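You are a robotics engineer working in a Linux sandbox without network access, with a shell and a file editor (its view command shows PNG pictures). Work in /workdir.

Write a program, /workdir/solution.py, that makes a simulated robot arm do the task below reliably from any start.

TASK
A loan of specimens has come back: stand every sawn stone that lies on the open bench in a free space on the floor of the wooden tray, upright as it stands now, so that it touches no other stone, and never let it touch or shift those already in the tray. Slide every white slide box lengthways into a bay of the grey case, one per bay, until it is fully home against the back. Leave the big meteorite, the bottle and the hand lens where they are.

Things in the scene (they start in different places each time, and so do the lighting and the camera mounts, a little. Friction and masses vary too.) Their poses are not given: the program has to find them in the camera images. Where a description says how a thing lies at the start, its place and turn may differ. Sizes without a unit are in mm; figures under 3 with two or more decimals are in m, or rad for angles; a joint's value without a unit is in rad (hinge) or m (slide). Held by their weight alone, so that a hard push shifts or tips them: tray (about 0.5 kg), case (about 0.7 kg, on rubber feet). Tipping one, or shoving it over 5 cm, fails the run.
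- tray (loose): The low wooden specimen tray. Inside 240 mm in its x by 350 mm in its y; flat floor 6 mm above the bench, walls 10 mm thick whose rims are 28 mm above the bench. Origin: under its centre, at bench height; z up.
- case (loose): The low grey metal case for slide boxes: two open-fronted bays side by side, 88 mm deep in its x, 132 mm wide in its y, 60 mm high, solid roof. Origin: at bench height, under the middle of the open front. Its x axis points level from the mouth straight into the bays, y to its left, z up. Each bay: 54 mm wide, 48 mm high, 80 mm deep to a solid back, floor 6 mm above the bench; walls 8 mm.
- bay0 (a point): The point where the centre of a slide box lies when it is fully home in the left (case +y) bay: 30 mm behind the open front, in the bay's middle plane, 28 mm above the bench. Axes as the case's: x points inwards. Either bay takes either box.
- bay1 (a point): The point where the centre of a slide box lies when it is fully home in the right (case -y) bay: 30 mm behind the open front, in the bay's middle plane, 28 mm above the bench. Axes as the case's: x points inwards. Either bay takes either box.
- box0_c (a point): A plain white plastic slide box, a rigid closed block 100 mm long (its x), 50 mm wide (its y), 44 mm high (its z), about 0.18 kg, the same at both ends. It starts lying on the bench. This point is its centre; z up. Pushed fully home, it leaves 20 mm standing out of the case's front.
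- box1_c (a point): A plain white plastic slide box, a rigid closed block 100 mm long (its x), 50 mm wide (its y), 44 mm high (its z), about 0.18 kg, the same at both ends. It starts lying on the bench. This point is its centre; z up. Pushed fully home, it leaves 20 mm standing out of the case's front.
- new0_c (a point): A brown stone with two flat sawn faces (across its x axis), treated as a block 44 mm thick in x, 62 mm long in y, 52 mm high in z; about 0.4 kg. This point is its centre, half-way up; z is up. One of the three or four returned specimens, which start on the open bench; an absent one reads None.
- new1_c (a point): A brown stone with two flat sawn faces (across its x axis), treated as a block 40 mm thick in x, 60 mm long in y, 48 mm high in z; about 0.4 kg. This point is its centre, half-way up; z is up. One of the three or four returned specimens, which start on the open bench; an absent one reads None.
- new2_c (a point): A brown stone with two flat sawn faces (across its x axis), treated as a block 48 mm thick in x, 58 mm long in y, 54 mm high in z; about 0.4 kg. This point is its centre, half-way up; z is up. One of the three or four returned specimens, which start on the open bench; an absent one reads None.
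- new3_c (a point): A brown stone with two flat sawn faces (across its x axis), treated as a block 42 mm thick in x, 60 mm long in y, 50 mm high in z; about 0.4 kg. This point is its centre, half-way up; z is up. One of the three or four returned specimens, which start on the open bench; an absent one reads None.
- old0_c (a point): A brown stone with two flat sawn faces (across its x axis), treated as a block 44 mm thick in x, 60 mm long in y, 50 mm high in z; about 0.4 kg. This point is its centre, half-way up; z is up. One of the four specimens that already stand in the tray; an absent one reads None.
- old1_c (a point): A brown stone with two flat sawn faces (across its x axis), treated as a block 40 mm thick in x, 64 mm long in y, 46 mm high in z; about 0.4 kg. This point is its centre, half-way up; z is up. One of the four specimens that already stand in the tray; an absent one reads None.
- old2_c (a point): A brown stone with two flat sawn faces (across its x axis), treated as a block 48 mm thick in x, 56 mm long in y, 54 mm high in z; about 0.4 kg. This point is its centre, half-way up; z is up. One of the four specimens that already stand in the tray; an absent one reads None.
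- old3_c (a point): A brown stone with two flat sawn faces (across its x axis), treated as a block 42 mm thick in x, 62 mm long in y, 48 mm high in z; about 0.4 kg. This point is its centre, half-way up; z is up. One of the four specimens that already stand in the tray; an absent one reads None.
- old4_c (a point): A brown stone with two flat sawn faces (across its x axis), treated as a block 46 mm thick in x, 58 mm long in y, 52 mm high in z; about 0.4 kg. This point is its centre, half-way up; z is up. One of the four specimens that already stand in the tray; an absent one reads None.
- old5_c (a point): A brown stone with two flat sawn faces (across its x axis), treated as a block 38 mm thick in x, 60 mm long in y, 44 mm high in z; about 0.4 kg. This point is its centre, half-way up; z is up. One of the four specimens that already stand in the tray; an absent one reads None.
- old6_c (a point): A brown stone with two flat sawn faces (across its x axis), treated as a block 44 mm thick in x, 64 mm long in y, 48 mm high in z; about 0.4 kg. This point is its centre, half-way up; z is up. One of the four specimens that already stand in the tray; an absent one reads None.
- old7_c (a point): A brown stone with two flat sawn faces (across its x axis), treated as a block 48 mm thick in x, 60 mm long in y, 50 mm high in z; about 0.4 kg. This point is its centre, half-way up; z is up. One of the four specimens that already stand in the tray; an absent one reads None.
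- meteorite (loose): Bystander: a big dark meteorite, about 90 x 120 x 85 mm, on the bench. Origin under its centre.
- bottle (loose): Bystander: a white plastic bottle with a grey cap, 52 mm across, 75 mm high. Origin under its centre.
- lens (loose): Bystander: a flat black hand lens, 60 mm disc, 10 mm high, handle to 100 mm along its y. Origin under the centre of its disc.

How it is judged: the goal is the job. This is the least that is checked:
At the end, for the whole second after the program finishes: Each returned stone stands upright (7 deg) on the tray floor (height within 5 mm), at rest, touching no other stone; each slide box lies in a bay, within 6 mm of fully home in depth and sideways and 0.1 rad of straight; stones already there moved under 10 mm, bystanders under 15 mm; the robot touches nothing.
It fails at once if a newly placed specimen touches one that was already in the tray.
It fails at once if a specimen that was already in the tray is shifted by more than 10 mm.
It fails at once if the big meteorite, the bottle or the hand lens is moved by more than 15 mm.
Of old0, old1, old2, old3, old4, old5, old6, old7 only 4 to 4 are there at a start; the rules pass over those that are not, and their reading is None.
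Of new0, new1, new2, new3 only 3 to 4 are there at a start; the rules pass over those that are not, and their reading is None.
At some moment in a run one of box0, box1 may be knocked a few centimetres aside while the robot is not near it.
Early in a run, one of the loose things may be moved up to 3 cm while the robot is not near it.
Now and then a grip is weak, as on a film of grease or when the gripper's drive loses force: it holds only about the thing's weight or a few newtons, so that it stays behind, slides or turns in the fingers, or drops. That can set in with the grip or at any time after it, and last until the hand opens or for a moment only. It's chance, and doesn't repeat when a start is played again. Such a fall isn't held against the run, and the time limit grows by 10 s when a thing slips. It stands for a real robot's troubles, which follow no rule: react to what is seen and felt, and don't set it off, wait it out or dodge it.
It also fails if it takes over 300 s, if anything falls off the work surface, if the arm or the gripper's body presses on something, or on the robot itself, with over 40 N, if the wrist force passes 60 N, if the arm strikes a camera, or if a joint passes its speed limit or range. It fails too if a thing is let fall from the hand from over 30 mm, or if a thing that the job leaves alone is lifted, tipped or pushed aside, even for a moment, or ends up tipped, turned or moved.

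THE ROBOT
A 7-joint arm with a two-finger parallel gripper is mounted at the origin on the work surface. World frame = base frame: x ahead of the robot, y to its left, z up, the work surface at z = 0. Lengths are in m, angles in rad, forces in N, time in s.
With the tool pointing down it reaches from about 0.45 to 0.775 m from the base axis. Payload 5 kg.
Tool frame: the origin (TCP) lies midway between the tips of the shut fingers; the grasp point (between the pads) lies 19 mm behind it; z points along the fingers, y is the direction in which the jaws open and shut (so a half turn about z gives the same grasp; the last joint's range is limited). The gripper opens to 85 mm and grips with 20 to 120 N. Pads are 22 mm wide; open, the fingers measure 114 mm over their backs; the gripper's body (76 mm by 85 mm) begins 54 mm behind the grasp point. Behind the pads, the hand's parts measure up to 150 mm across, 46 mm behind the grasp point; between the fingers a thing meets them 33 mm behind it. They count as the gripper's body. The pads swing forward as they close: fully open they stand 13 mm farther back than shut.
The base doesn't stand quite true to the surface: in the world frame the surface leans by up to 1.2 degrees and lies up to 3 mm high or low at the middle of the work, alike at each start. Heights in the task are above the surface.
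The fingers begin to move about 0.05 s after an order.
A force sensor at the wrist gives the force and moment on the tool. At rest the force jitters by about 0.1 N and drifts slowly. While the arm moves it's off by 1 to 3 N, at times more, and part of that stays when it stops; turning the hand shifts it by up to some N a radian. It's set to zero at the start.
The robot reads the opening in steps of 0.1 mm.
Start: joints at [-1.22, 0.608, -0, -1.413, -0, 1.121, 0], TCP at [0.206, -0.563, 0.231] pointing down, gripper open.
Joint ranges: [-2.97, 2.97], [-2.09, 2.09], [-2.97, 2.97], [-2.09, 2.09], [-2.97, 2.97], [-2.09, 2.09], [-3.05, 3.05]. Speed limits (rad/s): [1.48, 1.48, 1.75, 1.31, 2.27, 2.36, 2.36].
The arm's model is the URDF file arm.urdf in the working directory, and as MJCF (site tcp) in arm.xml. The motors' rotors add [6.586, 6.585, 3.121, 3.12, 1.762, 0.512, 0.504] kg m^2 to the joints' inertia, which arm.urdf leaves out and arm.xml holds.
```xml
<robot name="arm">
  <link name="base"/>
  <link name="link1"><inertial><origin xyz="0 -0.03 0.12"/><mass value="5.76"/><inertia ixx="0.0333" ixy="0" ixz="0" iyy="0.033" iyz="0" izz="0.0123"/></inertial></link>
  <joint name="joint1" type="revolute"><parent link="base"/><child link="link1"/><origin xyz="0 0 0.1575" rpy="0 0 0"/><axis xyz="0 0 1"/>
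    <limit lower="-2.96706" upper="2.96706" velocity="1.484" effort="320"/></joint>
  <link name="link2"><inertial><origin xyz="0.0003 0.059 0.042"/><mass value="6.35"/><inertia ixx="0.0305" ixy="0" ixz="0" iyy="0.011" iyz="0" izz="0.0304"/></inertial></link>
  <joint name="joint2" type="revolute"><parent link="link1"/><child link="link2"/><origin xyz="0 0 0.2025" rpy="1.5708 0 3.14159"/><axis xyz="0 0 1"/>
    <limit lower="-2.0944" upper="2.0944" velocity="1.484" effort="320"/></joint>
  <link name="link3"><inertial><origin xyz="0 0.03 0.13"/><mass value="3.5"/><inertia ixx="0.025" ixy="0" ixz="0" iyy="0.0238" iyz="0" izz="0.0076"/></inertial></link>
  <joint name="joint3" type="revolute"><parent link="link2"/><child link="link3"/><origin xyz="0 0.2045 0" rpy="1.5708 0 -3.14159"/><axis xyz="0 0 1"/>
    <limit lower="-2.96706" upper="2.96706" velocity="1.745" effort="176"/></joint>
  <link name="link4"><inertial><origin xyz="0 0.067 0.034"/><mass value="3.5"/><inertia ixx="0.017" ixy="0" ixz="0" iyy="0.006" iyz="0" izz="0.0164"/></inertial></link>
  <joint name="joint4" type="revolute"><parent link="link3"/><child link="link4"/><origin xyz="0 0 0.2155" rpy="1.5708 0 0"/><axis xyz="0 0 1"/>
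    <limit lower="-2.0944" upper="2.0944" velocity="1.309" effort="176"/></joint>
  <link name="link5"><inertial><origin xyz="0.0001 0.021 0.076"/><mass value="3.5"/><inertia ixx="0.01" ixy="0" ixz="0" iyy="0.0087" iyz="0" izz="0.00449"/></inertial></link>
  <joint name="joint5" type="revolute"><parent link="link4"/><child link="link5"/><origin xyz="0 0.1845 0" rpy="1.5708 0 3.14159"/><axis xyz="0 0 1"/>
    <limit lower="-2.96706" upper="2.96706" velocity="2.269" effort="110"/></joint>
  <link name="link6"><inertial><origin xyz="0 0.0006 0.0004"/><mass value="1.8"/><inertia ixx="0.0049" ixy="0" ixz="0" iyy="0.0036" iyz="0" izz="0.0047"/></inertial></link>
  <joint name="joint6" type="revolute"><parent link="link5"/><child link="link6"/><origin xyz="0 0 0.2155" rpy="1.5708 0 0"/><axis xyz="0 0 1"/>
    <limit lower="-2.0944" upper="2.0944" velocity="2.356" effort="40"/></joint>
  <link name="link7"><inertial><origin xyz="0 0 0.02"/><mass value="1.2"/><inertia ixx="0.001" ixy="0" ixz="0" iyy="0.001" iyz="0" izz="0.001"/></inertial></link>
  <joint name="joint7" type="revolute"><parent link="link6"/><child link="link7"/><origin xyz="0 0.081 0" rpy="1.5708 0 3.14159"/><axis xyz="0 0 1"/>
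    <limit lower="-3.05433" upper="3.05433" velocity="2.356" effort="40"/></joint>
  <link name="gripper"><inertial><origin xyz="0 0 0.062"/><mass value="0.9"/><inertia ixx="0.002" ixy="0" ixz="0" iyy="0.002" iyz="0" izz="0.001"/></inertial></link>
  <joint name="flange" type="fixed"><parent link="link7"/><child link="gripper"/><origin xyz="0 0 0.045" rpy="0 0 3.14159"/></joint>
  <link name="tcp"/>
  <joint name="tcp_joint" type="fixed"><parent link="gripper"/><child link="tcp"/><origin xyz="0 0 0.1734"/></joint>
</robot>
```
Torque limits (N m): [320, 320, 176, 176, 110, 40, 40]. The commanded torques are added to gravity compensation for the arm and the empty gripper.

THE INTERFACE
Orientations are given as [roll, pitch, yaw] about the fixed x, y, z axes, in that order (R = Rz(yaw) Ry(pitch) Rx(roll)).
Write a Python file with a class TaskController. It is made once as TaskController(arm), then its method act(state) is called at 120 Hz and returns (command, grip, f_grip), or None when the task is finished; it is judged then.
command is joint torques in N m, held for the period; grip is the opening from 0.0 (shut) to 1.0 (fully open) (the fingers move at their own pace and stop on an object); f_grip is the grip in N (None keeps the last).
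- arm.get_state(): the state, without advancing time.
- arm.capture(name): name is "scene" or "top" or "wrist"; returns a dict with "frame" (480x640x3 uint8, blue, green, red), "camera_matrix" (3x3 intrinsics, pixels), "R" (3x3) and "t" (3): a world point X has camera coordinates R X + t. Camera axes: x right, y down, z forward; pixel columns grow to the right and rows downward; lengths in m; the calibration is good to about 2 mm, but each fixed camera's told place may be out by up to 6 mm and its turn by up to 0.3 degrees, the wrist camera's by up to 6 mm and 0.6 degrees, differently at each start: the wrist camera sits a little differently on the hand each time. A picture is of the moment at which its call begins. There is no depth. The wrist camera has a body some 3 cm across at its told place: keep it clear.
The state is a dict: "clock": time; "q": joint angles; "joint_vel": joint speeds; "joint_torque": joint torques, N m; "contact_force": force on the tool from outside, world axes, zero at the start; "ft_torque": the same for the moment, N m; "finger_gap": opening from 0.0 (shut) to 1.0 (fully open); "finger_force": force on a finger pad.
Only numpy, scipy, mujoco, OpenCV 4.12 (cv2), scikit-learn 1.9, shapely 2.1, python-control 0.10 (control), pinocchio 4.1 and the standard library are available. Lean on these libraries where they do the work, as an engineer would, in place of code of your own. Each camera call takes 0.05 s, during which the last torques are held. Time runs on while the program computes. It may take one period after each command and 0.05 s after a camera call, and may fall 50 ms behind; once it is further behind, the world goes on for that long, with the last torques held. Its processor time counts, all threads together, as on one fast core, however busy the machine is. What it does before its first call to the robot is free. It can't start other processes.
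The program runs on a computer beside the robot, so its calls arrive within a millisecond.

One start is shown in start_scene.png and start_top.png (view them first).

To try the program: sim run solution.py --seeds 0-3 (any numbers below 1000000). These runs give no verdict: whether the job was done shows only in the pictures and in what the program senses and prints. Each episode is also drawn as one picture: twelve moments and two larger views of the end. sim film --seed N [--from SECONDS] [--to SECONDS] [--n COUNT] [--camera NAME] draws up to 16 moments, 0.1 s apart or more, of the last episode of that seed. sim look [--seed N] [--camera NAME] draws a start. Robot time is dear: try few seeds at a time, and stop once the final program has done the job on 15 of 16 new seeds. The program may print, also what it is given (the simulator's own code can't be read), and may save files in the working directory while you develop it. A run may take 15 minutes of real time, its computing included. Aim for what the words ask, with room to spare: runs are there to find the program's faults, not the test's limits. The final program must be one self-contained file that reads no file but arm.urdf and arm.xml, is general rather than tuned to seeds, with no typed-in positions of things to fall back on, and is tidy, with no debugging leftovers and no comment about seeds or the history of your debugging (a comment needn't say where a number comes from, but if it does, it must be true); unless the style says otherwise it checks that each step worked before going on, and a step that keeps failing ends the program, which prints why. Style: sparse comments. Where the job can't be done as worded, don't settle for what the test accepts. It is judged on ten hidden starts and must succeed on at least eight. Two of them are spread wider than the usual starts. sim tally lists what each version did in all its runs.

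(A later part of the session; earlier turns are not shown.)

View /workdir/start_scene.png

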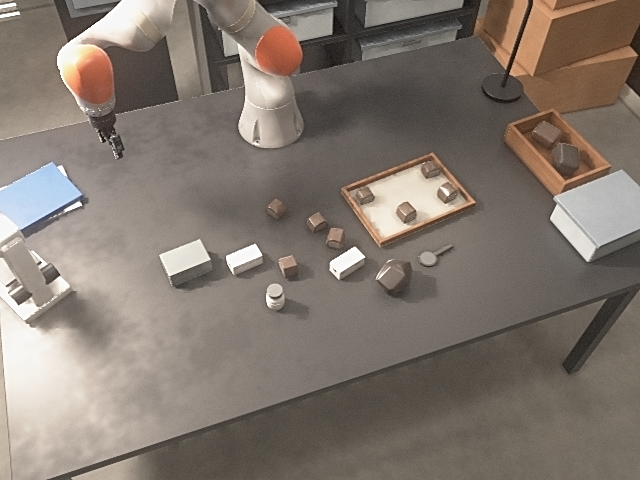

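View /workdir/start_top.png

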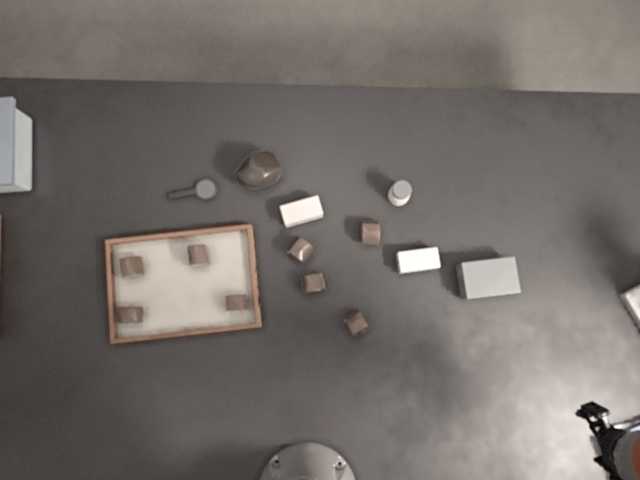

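```bash
cd /workdir; cat > dev/p1.py <<'E'
"""Stand the returned stones in the tray and slide the slide boxes into the case.

The top camera gives the layout; the wrist camera, calibrated on the case and the tray,
measures each thing before it is handled. Positions are in the bench frame (z = 0 on the
leaning surface) and a planar pose is (x, y, yaw).
"""
from dataclasses import dataclass

import cv2
import mujoco
import numpy as np
import shapely
from scipy import ndimage, sparse
from scipy.optimize import least_squares
from scipy.sparse.csgraph import dijkstra
from scipy.spatial.transform import Rotation

cv2.setNumThreads(1)

# Length in x, length in y, height.
TRAY = (0.260, 0.370, 0.028)
CASE = (0.088, 0.132, 0.060)
BOX = (0.100, 0.050, 0.044)
STONE = (0.048, 0.060, 0.054)
TRAY_WALL = 0.010
FLOOR = 0.006
BAY_Y = (0.031, -0.031)
BAY_DEPTH = 0.080
OLD_STONES = 4
FINGER_ROW = 292  # the wrist picture is free of the hand above this row


class StepFailed(Exception):
    pass


def wrap(angle, period=2 * np.pi):
    return (angle + period / 2) % period - period / 2


def turn(yaw):
    c, s = np.cos(yaw), np.sin(yaw)
    return np.array([[c, -s], [s, c]])


def to_bench(pose, local):
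    return np.asarray(local) @ turn(pose[2]).T + pose[:2]


def to_local(pose, points):
    return (np.asarray(points) - pose[:2]) @ turn(pose[2])


def offset(pose, x=0.0, y=0.0, yaw=0.0):
    return np.r_[to_bench(pose, (x, y)), pose[2] + yaw]


def distance(a, b):
    return float(np.hypot(a[0] - b[0], a[1] - b[1]))


def at_height(xy, z):
    xy = np.asarray(xy, float)
    return np.concatenate([xy, np.broadcast_to(z, xy.shape[:-1])[..., None]], axis=-1)


def corners(size):
    return np.array([[1, -1], [1, 1], [-1, 1], [-1, -1]]) * np.asarray(size[:2]) / 2


def rectangle(pose, size):
    return shapely.Polygon(to_bench(pose, corners(size)))


def disc(radius):
    return cv2.getStructuringElement(cv2.MORPH_ELLIPSE, (2 * radius + 1, 2 * radius + 1))


# ---------------------------------------------------------------- cameras

class Rig:
    """Corrections to the told geometry: wrist camera turn and shift, bench lean and height."""
    SPREAD = np.array([0.008] * 3 + [0.004] * 3 + [0.015] * 3)

    def __init__(self, params=np.zeros(9)):
        self.params = np.array(params)
        self.camera_turn = Rotation.from_rotvec(self.params[:3]).as_matrix()
        self.camera_shift = self.params[3:6]
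        self.bench_turn = Rotation.from_rotvec([*self.params[6:8], 0]).as_matrix()
        self.bench_shift = np.array([0, 0, self.params[8]])


class View:
    def __init__(self, shot, rig, on_wrist):
        self.shot, self.on_wrist = shot, on_wrist
        self.K = np.asarray(shot["camera_matrix"], float)
        self.rows = FINGER_ROW if on_wrist else shot["frame"].shape[0]
        self.use(rig)
        colour = cv2.GaussianBlur(shot["frame"].astype(np.float32), (0, 0), 0.8)
        self.grey = colour.mean(axis=2) / 255
        self.red = colour[..., 2] / 255
        self.log_grey = np.log(self.grey + 0.05)
        redness = np.log((colour[..., 2] + 8) / (colour[..., 1] + 8))
        self.redness = redness - np.median(redness[:self.rows:4, ::4])

    def use(self, rig):
        R, t = np.asarray(self.shot["R"]), np.asarray(self.shot["t"])
        R, t = R @ rig.bench_turn, R @ rig.bench_shift + t
        if self.on_wrist:
            R, t = rig.camera_turn @ R, rig.camera_turn @ t + rig.camera_shift
        self.R, self.t, self.centre = R, t, -R.T @ t

    def project(self, points):
        p = (np.asarray(points) @ self.R.T + self.t) @ self.K.T
        return p[..., :2] / p[..., 2:]

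    def rays(self, pixels):
        return at_height(pixels, 1.0) @ np.linalg.inv(self.K).T @ self.R

    def on_plane(self, pixels, z):
        d = self.rays(pixels)
        return self.centre[:2] + d[..., :2] * (z - self.centre[2]) / d[..., 2:]

    def sees(self, pixels, border=4):
        far = np.array([self.grey.shape[1], self.rows]) - border
        return np.all((pixels > border) & (pixels < far), axis=-1)


class Plan:
    """A picture resampled on a level plane: columns along the pose's x, rows along its y."""

    def __init__(self, view, pose, half, z, step):
        self.view, self.pose, self.step = view, np.asarray(pose, float), step
        self.middle = np.round(np.broadcast_to(half, 2) / step).astype(int)
        axes = np.vstack([turn(pose[2]) * step, [0, 0]])
        origin = at_height(self.bench((0, 0)), z)
        self.H = view.K @ np.c_[view.R @ axes, view.R @ origin + view.t]

    def sample(self, image):
        return cv2.warpPerspective(image, self.H, tuple(2 * self.middle + 1),
                                   flags=cv2.INTER_LINEAR | cv2.WARP_INVERSE_MAP,
                                   borderMode=cv2.BORDER_REPLICATE)

    def bench(self, cells):
        return to_bench(self.pose, (np.asarray(cells) - self.middle) * self.step)

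    def cells(self, points):
        return to_local(self.pose, points) / self.step + self.middle

    def mask(self, shapes):
        mask = np.zeros(2 * self.middle[::-1] + 1, np.uint8)
        for shape in shapes:
            cv2.fillPoly(mask, [np.round(self.cells(shape.exterior.coords)).astype(np.int32)], 1)
        return mask > 0


def peaks(score, radius, floor):
    rows, cols = np.nonzero((score >= cv2.dilate(score, disc(radius))) & (score > floor))
    order = np.argsort(-score[rows, cols])
    return np.c_[cols, rows][order], score[rows, cols][order]


# ---------------------------------------------------------------- rectangles

def search_rectangles(view, image, size, centre, reach, yaws, step, signed=True):
    """Candidate (score, pose) for a top face, best first, by the edges along its four sides."""
    a, b = (int(round(s / 2 / step)) for s in size[:2])
    found = []
    for yaw in yaws:
        span = np.abs(turn(yaw)) @ np.broadcast_to(reach, 2) + np.array(size[:2]) / 2 + 2 * step
        plan = Plan(view, (*centre[:2], yaw), span, size[2], step)
        flat = plan.sample(image)
        gx, gy = (cv2.Sobel(flat, cv2.CV_32F, dx, 1 - dx, scale=0.25) for dx in (1, 0))
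        gx, gy = (g / (np.abs(g) + 0.12) for g in (gx, gy))
        gx = cv2.blur(gx, (1, 2 * int(0.85 * b) + 1))[b:-b]
        gy = cv2.blur(gy, (2 * int(0.85 * a) + 1, 1))[:, a:-a]
        sides = [gx[:, :-2 * a], -gx[:, 2 * a:], gy[:-2 * b], -gy[2 * b:]]
        score = sum(side if signed else np.abs(side) for side in sides) / 4
        cells, values = peaks(score, 2, max(0.1, 0.5 * score.max()))
        found += [(v, np.r_[xy, yaw]) for v, xy in zip(values[:12], plan.bench(cells[:12] + (a, b)))]
    return sorted(found, key=lambda item: -item[0])


def trace_edge(view, image, ends, reach, signed):
    """Two pixels on the picture's edge near a 3D segment that has its face on the left, or None."""
    points = view.project(np.linspace(*ends, 40))
    points = points[view.sees(points, reach + 1)]
    if len(points) < 12:
        return None
    along = (points[-1] - points[0]) / distance(points[-1], points[0])
    outward = np.array([-along[1], along[0]])
    steps = np.arange(-reach, reach + 0.1, 0.5)
    grid = (points[:, None] + steps[:, None] * outward).astype(np.float32)
    fall = -np.gradient(cv2.remap(image, grid, None, cv2.INTER_CUBIC), axis=1)
    if not signed:
        fall *= np.sign(fall.ravel()[np.abs(fall).argmax(axis=1) + len(steps) * np.arange(len(fall))].sum())
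    rows, k = np.arange(len(fall)), fall[:, 1:-1].argmax(axis=1) + 1
    before, top, after = (fall[rows, k + i] for i in (-1, 0, 1))
    shift = np.clip((after - before) / (2 * (2 * top - before - after) + 1e-9), -1, 1)
    hits = (points + (steps[k] + 0.5 * shift)[:, None] * outward)[top > 0.003]
    if len(hits) < 10:
        return None
    line = cv2.fitLine(hits.astype(np.float32), cv2.DIST_WELSCH, 0.8, 0.01, 0.01).ravel()
    direction, origin = line[:2], line[2:]
    hits = hits[np.abs((hits - origin) @ (-direction[1], direction[0])) < 0.8]
    if len(hits) < 0.5 * len(points):
        return None
    extent = (hits - origin) @ direction
    return origin + np.outer([extent.min(), extent.max()], direction)


class Outline:
    """The traced sides of a rectangular top face in one view."""

    def __init__(self, view, image, pose, size, reach, signed=True, up_to=None):
        self.view, self.size, self.sides = view, size, {}
        quad = corners(size)
        if up_to is not None:
            quad[:2, 0] = up_to
        for side in range(0 if up_to is None else 1, 4):
            a, b = quad[side], quad[(side + 1) % 4]
            ends = at_height(to_bench(pose, [a + 0.06 * (b - a), b + 0.06 * (a - b)]), size[2])
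            pixels = trace_edge(view, image, ends, reach, signed)
            if pixels is not None:
                self.sides[side] = pixels

    def errors(self, pose, rise=0.0, pitch=0.0):
        """Pixel distances from the traced sides to those of the face at this pose."""
        quad = corners(self.size)
        quad = self.view.project(at_height(to_bench(pose, quad), self.size[2] + rise - pitch * quad[:, 0]))
        out = []
        for side, pixels in self.sides.items():
            d = quad[(side + 1) % 4] - quad[side]
            out.append((pixels - quad[side]) @ (-d[1], d[0]) / np.hypot(*d))
        return np.concatenate(out)


def fit_rectangle(view, image, pose, size, signed=True, up_to=None):
    for reach in (6, 3):
        outline = Outline(view, image, pose, size, reach, signed, up_to)
        if len(outline.sides) < 3:
            return None
        pose = least_squares(outline.errors, pose, x_scale=(1, 1, 20), loss="soft_l1").x
    return pose, outline


def measure_rectangle(view, guess, size, reach):
    """Pose and outline of the tray, the case or a box lying within reach of the guess."""
    coarse, fine = (view.redness, view.red) if size == TRAY else (view.log_grey, view.grey)
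    step, swing = (0.003, 0.015) if size == TRAY else (0.002, 0.035)
    signed = size != CASE
    found = search_rectangles(view, cv2.blur(coarse, (3, 3)), size, guess, reach,
                              guess[2] + swing * np.arange(-5, 6), step, signed)
    for _, pose in found[:3]:
        fit = fit_rectangle(view, fine, pose, size, signed)
        if fit:
            return fit
    raise StepFailed("the wrist camera does not see the outline it was sent to measure")


def calibrate(sightings):
    """Fit the rig to (pose, outlines) pairs, each of one still object; return it and the rms error."""
    def errors(x):
        rig = Rig(x[:9])
        out = [0.3 * x[:9] / Rig.SPREAD]
        for (_, outlines), pose in zip(sightings, x[9:].reshape(-1, 3)):
            for outline in outlines:
                outline.view.use(rig)
                out.append(outline.errors(pose))
        return np.concatenate(out)

    start = np.concatenate([np.zeros(9)] + [pose for pose, _ in sightings])
    x = least_squares(errors, start, x_scale="jac", max_nfev=6).x
    x = least_squares(errors, x, x_scale="jac", loss="soft_l1", f_scale=0.4, max_nfev=8).x
    return Rig(x[:9]), x[9:].reshape(-1, 3), float(np.sqrt(np.mean(errors(x)[9:] ** 2)))


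# ---------------------------------------------------------------- layout from the top camera

WORK_CENTRE, WORK_HALF = np.array([0.55, 0.0, 0.0]), np.array([0.38, 0.70])


def in_work_area(xy):
    return 0.33 < np.hypot(*xy[:2]) < 0.98 and np.all(np.abs(xy[:2] - WORK_CENTRE[:2]) < WORK_HALF)


@dataclass
class Layout:
    tray: np.ndarray
    case: np.ndarray
    boxes: list
    stones: list
    meteorite: shapely.Polygon
    bottle: shapely.Polygon
    lens: shapely.Polygon


def find_large(view, size, last, avoid):
    image, signed = (view.redness, True) if size == TRAY else (view.log_grey, False)
    if last is None:
        yaws = np.arange(-np.pi / 2, np.pi / 2, 0.05 if size == TRAY else 0.08)
        found = search_rectangles(view, cv2.blur(image, (3, 3)), size, WORK_CENTRE, WORK_HALF - 0.08,
                                  yaws, 0.005, signed)
    else:
        found = search_rectangles(view, image, size, last, 0.05, last[2] + 0.03 * np.arange(-7, 8),
                                  0.0025, signed)
    for _, pose in found:
        if in_work_area(pose) and not any(rectangle(pose, size).buffer(-0.01).intersects(s) for s in avoid):
            fit = fit_rectangle(view, image, pose, size, signed)
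            if fit:
                return fit[0]
    raise StepFailed(f"the top camera does not see the {'tray' if size == TRAY else 'case'}")


def find_boxes(view, count, avoid):
    boxes, avoid = [], list(avoid)
    if count:
        for score, pose in search_rectangles(view, view.log_grey, BOX, WORK_CENTRE, WORK_HALF - 0.05,
                                             np.arange(0, np.pi, np.pi / 24), 0.004):
            core = rectangle(pose, (0.07, 0.03))
            if score > 0.3 and in_work_area(pose) and not any(core.intersects(s) for s in avoid):
                fit = fit_rectangle(view, view.log_grey, pose, BOX)
                boxes.append(fit[0] if fit and distance(fit[0], pose) < 0.008 else pose)
                avoid.append(rectangle(boxes[-1], BOX))
                if len(boxes) == count:
                    break
    return boxes


def tray_walls(view, tray, z):
    """The tray's four walls as they cover the plane at height z in this view."""
    outer, inner = corners(TRAY), corners(np.array(TRAY) - 2 * TRAY_WALL)
    walls = []
    for i in range(4):
        foot = to_bench(tray, [outer[i - 1], outer[i], inner[i], inner[i - 1]])
        solid = np.vstack([at_height(foot, FLOOR), at_height(foot, TRAY[2])])
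        scale = (z - view.centre[2]) / (solid[:, 2:] - view.centre[2])
        walls.append(shapely.MultiPoint(view.centre[:2] + (solid[:, :2] - view.centre[:2]) * scale).convex_hull)
    return walls


def find_meteorite(view, avoid):
    plan = Plan(view, WORK_CENTRE, WORK_HALF, 0.04, 0.0025)
    redness = cv2.blur(plan.sample(view.redness), (3, 3)) * ~plan.mask(avoid)
    solid = cv2.morphologyEx(cv2.medianBlur(redness, 5), cv2.MORPH_OPEN, disc(3))
    filled = ndimage.binary_fill_holes(solid > 0.028).astype(np.uint8)
    depth = cv2.distanceTransform(filled, cv2.DIST_L2, 5)
    depth[cv2.blur((redness > 0.13).astype(np.float32), (25, 25)) > 0.3] = 0
    for cell in peaks(depth, 8, 9)[0]:
        centre = plan.bench(cell)
        if in_work_area(centre):
            body = cv2.morphologyEx(filled, cv2.MORPH_OPEN, disc(8))
            points = plan.bench(np.argwhere(body)[:, ::-1])
            points = points[np.hypot(*(points - centre).T) < 0.065]
            return shapely.MultiPoint(points).convex_hull.buffer(0.003, 2)
    raise StepFailed("the top camera does not see the meteorite")


def find_stones(view, tray, avoid):
    plan = Plan(view, WORK_CENTRE, WORK_HALF, 0.035, 0.0025)
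    redness = plan.sample(view.redness)
    hidden = plan.mask([wall.buffer(0.004) for wall in tray_walls(view, tray, 0.035)] + avoid)
    brown = np.clip((redness - 0.03) / 0.07, 0, 1) * ~hidden
    score = cv2.GaussianBlur(brown, (0, 0), 5)
    stones = []
    for cell in peaks(score, 12, 0.5)[0]:
        centre = plan.bench(cell)
        if in_work_area(centre) and all(distance(centre, other) > 0.035 for other in stones):
            stones.append(centre)
    return stones


def find_round_things(view, avoid):
    """Footprints of the bottle and the lens: the two best bright discs, the brighter first."""
    plan = Plan(view, WORK_CENTRE, WORK_HALF, 0.06, 0.0025)
    flat = plan.sample(view.log_grey)
    gx, gy = (cv2.Sobel(flat, cv2.CV_32F, dx, 1 - dx, scale=0.25) for dx in (1, 0))
    rims = []
    for angle in np.arange(12) * np.pi / 6:
        c, s = np.cos(angle), np.sin(angle)
        fall = cv2.dilate(-(gx * np.float32(c) + gy * np.float32(s)), disc(2))
        rims.append(np.roll(fall / (np.abs(fall) + 0.12), (-round(9.5 * s), -round(9.5 * c)), (0, 1)))
    score = cv2.blur(np.mean(rims, axis=0) * ~plan.mask(avoid), (3, 3))
    cells = []
    for cell in peaks(score, 12, 0.1)[0]:
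        if in_work_area(plan.bench(cell)) and all(distance(cell, other) > 16 for other in cells):
            cells.append(cell)
    if len(cells) < 2:
        raise StepFailed("the top camera does not see the bottle and the lens")
    brightness = cv2.dilate(flat, disc(9)) - cv2.morphologyEx(flat, cv2.MORPH_OPEN, np.ones((31, 31)))
    bottle, lens = sorted(cells[:2], key=lambda cell: -brightness[cell[1], cell[0]])
    lens = view.on_plane(view.project(at_height(plan.bench(lens), 0.06)), 0.01)
    return shapely.Point(plan.bench(bottle)).buffer(0.031, 4), shapely.Point(lens).buffer(0.033, 4)


def find_layout(view, last, free_boxes, stowed):
    tray = find_large(view, TRAY, last and last.tray, [])
    tray_shape = rectangle(tray, TRAY)
    case = find_large(view, CASE, last and last.case, [tray_shape])
    solid = [tray_shape.buffer(0.006), rectangle(case, CASE)] + stowed
    boxes = find_boxes(view, free_boxes, solid)
    meteorite = find_meteorite(view, solid)
    stones = find_stones(view, tray, [meteorite.buffer(0.004)])
    known = solid + [meteorite] + [rectangle(b, BOX) for b in boxes] + [shapely.Point(s).buffer(0.025) for s in stones]
    bottle, lens = find_round_things(view, [shape.buffer(0.012) for shape in known])
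    return Layout(tray, case, boxes, stones, meteorite, bottle, lens)
E
cat > dev/t1.py <<'E'
import sys,pickle,glob,time; sys.path.insert(0,'dev')
from p1 import *
sh,_=pickle.load(open(sorted(glob.glob('dev/sv_*'))[0],'rb'))
ims=[]
for s in range(48):
    shot=dict(sh[0]); shot['frame']=im=cv2.imread(f'dev/top_{s}.png'); v=View(shot,Rig(),False); t=time.process_time()
    try: L=find_layout(v,None,2,[])
    except StepFailed as e: print(s,e); ims.append(im[70:420,60:560]); continue
    print(s,round(time.process_time()-t,2),len(L.stones),len(L.boxes),L.tray.round(2),L.case.round(2))
    def dr(p,z,c): cv2.polylines(im,[np.round(v.project(at_height(np.array(p.exterior.coords),z))*16).astype(np.int32)],1,c,1,cv2.LINE_AA,4)
    dr(rectangle(L.tray,TRAY),.028,(0,255,0)); dr(rectangle(L.case,CASE),.06,(255,0,0)); dr(L.meteorite,.04,(0,255,255)); dr(L.bottle,.06,(255,0,255)); dr(L.lens,.01,(255,255,0))
    for b in L.boxes: dr(rectangle(b,BOX),.044,(0,0,255))
    for p in L.stones: dr(shapely.Point(p).buffer(.01),.035,(0,255,0))
    ims.append(im[70:420,60:560])
for k,n in((0,'m'),(24,'z')): cv2.imwrite(f'dev/{n}.png',np.vstack([np.hstack(ims[k+i*4:k+i*4+4]) for i in range(6)]))
E
OMP_NUM_THREADS=1 python dev/t1.py
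```

View /workdir/dev/m.png

View /workdir/dev/z.png

```text
0 0.22 7 2 [ 0.47  0.34 -0.15] [ 0.61 -0.29  0.08]
1 0.21 7 2 [ 0.41  0.19 -0.02] [ 0.62 -0.28  0.12]
2 0.21 8 2 [ 0.42  0.33 -0.14] [ 0.58 -0.32 -0.16]
3 0.21 7 2 [ 0.53  0.27 -0.  ] [ 0.51 -0.49 -0.13]
4 0.21 7 2 [ 0.46  0.3  -0.15] [ 0.54 -0.36 -0.12]
5 0.21 8 2 [ 0.48  0.34 -0.06] [ 0.52 -0.45 -0.13]
6 0.2 6 2 [ 0.44  0.36 -0.05] [ 0.59 -0.36 -0.06]
7 0.2 7 2 [ 0.57  0.19 -0.12] [ 0.51 -0.48  0.07]
8 0.2 7 2 [0.57 0.32 0.05] [ 0.58 -0.34 -0.07]
9 0.2 7 2 [0.53 0.34 0.1 ] [ 0.6  -0.38  0.14]
10 0.2 7 2 [ 0.49  0.32 -0.14] [ 0.55 -0.44  0.07]
11 0.19 7 2 [ 0.53  0.16 -0.14] [ 0.53 -0.35 -0.1 ]
12 0.21 7 2 [ 0.5   0.33 -0.11] [ 0.54 -0.41 -0.14]
13 0.21 8 2 [ 0.45  0.34 -0.07] [ 0.58 -0.33 -0.15]
14 0.21 7 2 [0.47 0.34 0.08] [ 0.62 -0.37  0.04]
15 0.2 7 2 [ 0.52  0.24 -0.16] [ 0.61 -0.38 -0.06]
16 0.2 7 2 [ 0.48  0.2  -0.03] [ 0.53 -0.37  0.12]
17 0.19 6 2 [ 0.5   0.27 -0.06] [ 0.6  -0.41  0.01]
18 0.2 8 2 [ 0.55  0.31 -0.15] [ 0.56 -0.48 -0.01]
19 0.2 8 2 [ 0.49  0.3  -0.14] [ 0.51 -0.33  0.01]
20 0.2 8 2 [0.49 0.36 0.01] [ 0.53 -0.43  0.14]
21 0.2 5 2 [ 0.51  0.31 -0.11] [ 0.6  -0.28 -0.1 ]
22 0.21 6 2 [0.48 0.2  0.05] [ 0.58 -0.39  0.11]
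23 0.2 8 2 [ 0.55  0.25 -0.14] [ 0.56 -0.28 -0.11]
24 0.21 6 2 [ 0.53  0.3  -0.03] [ 0.61 -0.39 -0.16]
25 0.24 8 2 [ 0.51  0.3  -0.02] [ 0.55 -0.35  0.1 ]
26 0.23 8 2 [0.51 0.25 0.04] [ 0.53 -0.48 -0.12]
27 0.23 8 2 [ 0.56  0.27 -0.08] [ 0.57 -0.29 -0.11]
28 0.25 7 2 [ 0.43  0.35 -0.16] [ 0.56 -0.39  0.13]
29 0.23 6 2 [ 0.53  0.24 -0.06] [ 0.57 -0.44 -0.01]
30 0.22 8 2 [0.48 0.34 0.05] [ 0.6  -0.32 -0.1 ]
31 0.22 7 2 [ 0.43  0.33 -0.04] [ 0.58 -0.3  -0.12]
32 0.21 7 2 [ 0.55  0.29 -0.03] [ 0.57 -0.45  0.07]
33 0.22 8 2 [ 0.48  0.31 -0.11] [ 0.54 -0.36 -0.01]
34 0.23 7 2 [0.55 0.28 0.02] [ 0.55 -0.42  0.1 ]
35 0.25 7 2 [0.43 0.29 0.14] [ 0.56 -0.43  0.13]
36 0.24 8 2 [ 0.41  0.36 -0.05] [ 0.57 -0.41  0.09]
37 0.24 8 2 [0.63 0.21 0.07] [ 0.51 -0.46 -0.11]
38 0.24 7 2 [0.51 0.31 0.02] [ 0.58 -0.44 -0.02]
39 0.22 7 2 [ 0.5   0.32 -0.06] [ 0.53 -0.39 -0.08]
40 0.22 7 2 [ 0.53  0.29 -0.13] [ 0.53 -0.42 -0.04]
41 0.21 6 2 [0.52 0.29 0.09] [ 0.58 -0.26  0.03]
42 0.23 8 2 [0.53 0.33 0.03] [ 0.53 -0.24  0.05]
43 0.2 8 2 [0.47 0.3  0.08] [ 0.57 -0.46 -0.08]
44 0.21 8 2 [0.61 0.24 0.06] [ 0.51 -0.34  0.13]
45 0.21 7 2 [0.51 0.28 0.09] [ 0.64 -0.26  0.02]
46 0.21 8 2 [0.46 0.32 0.04] [ 0.59 -0.47  0.08]
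47 0.2 7 2 [ 0.54  0.31 -0.1 ] [ 0.63 -0.42  0.13]
```

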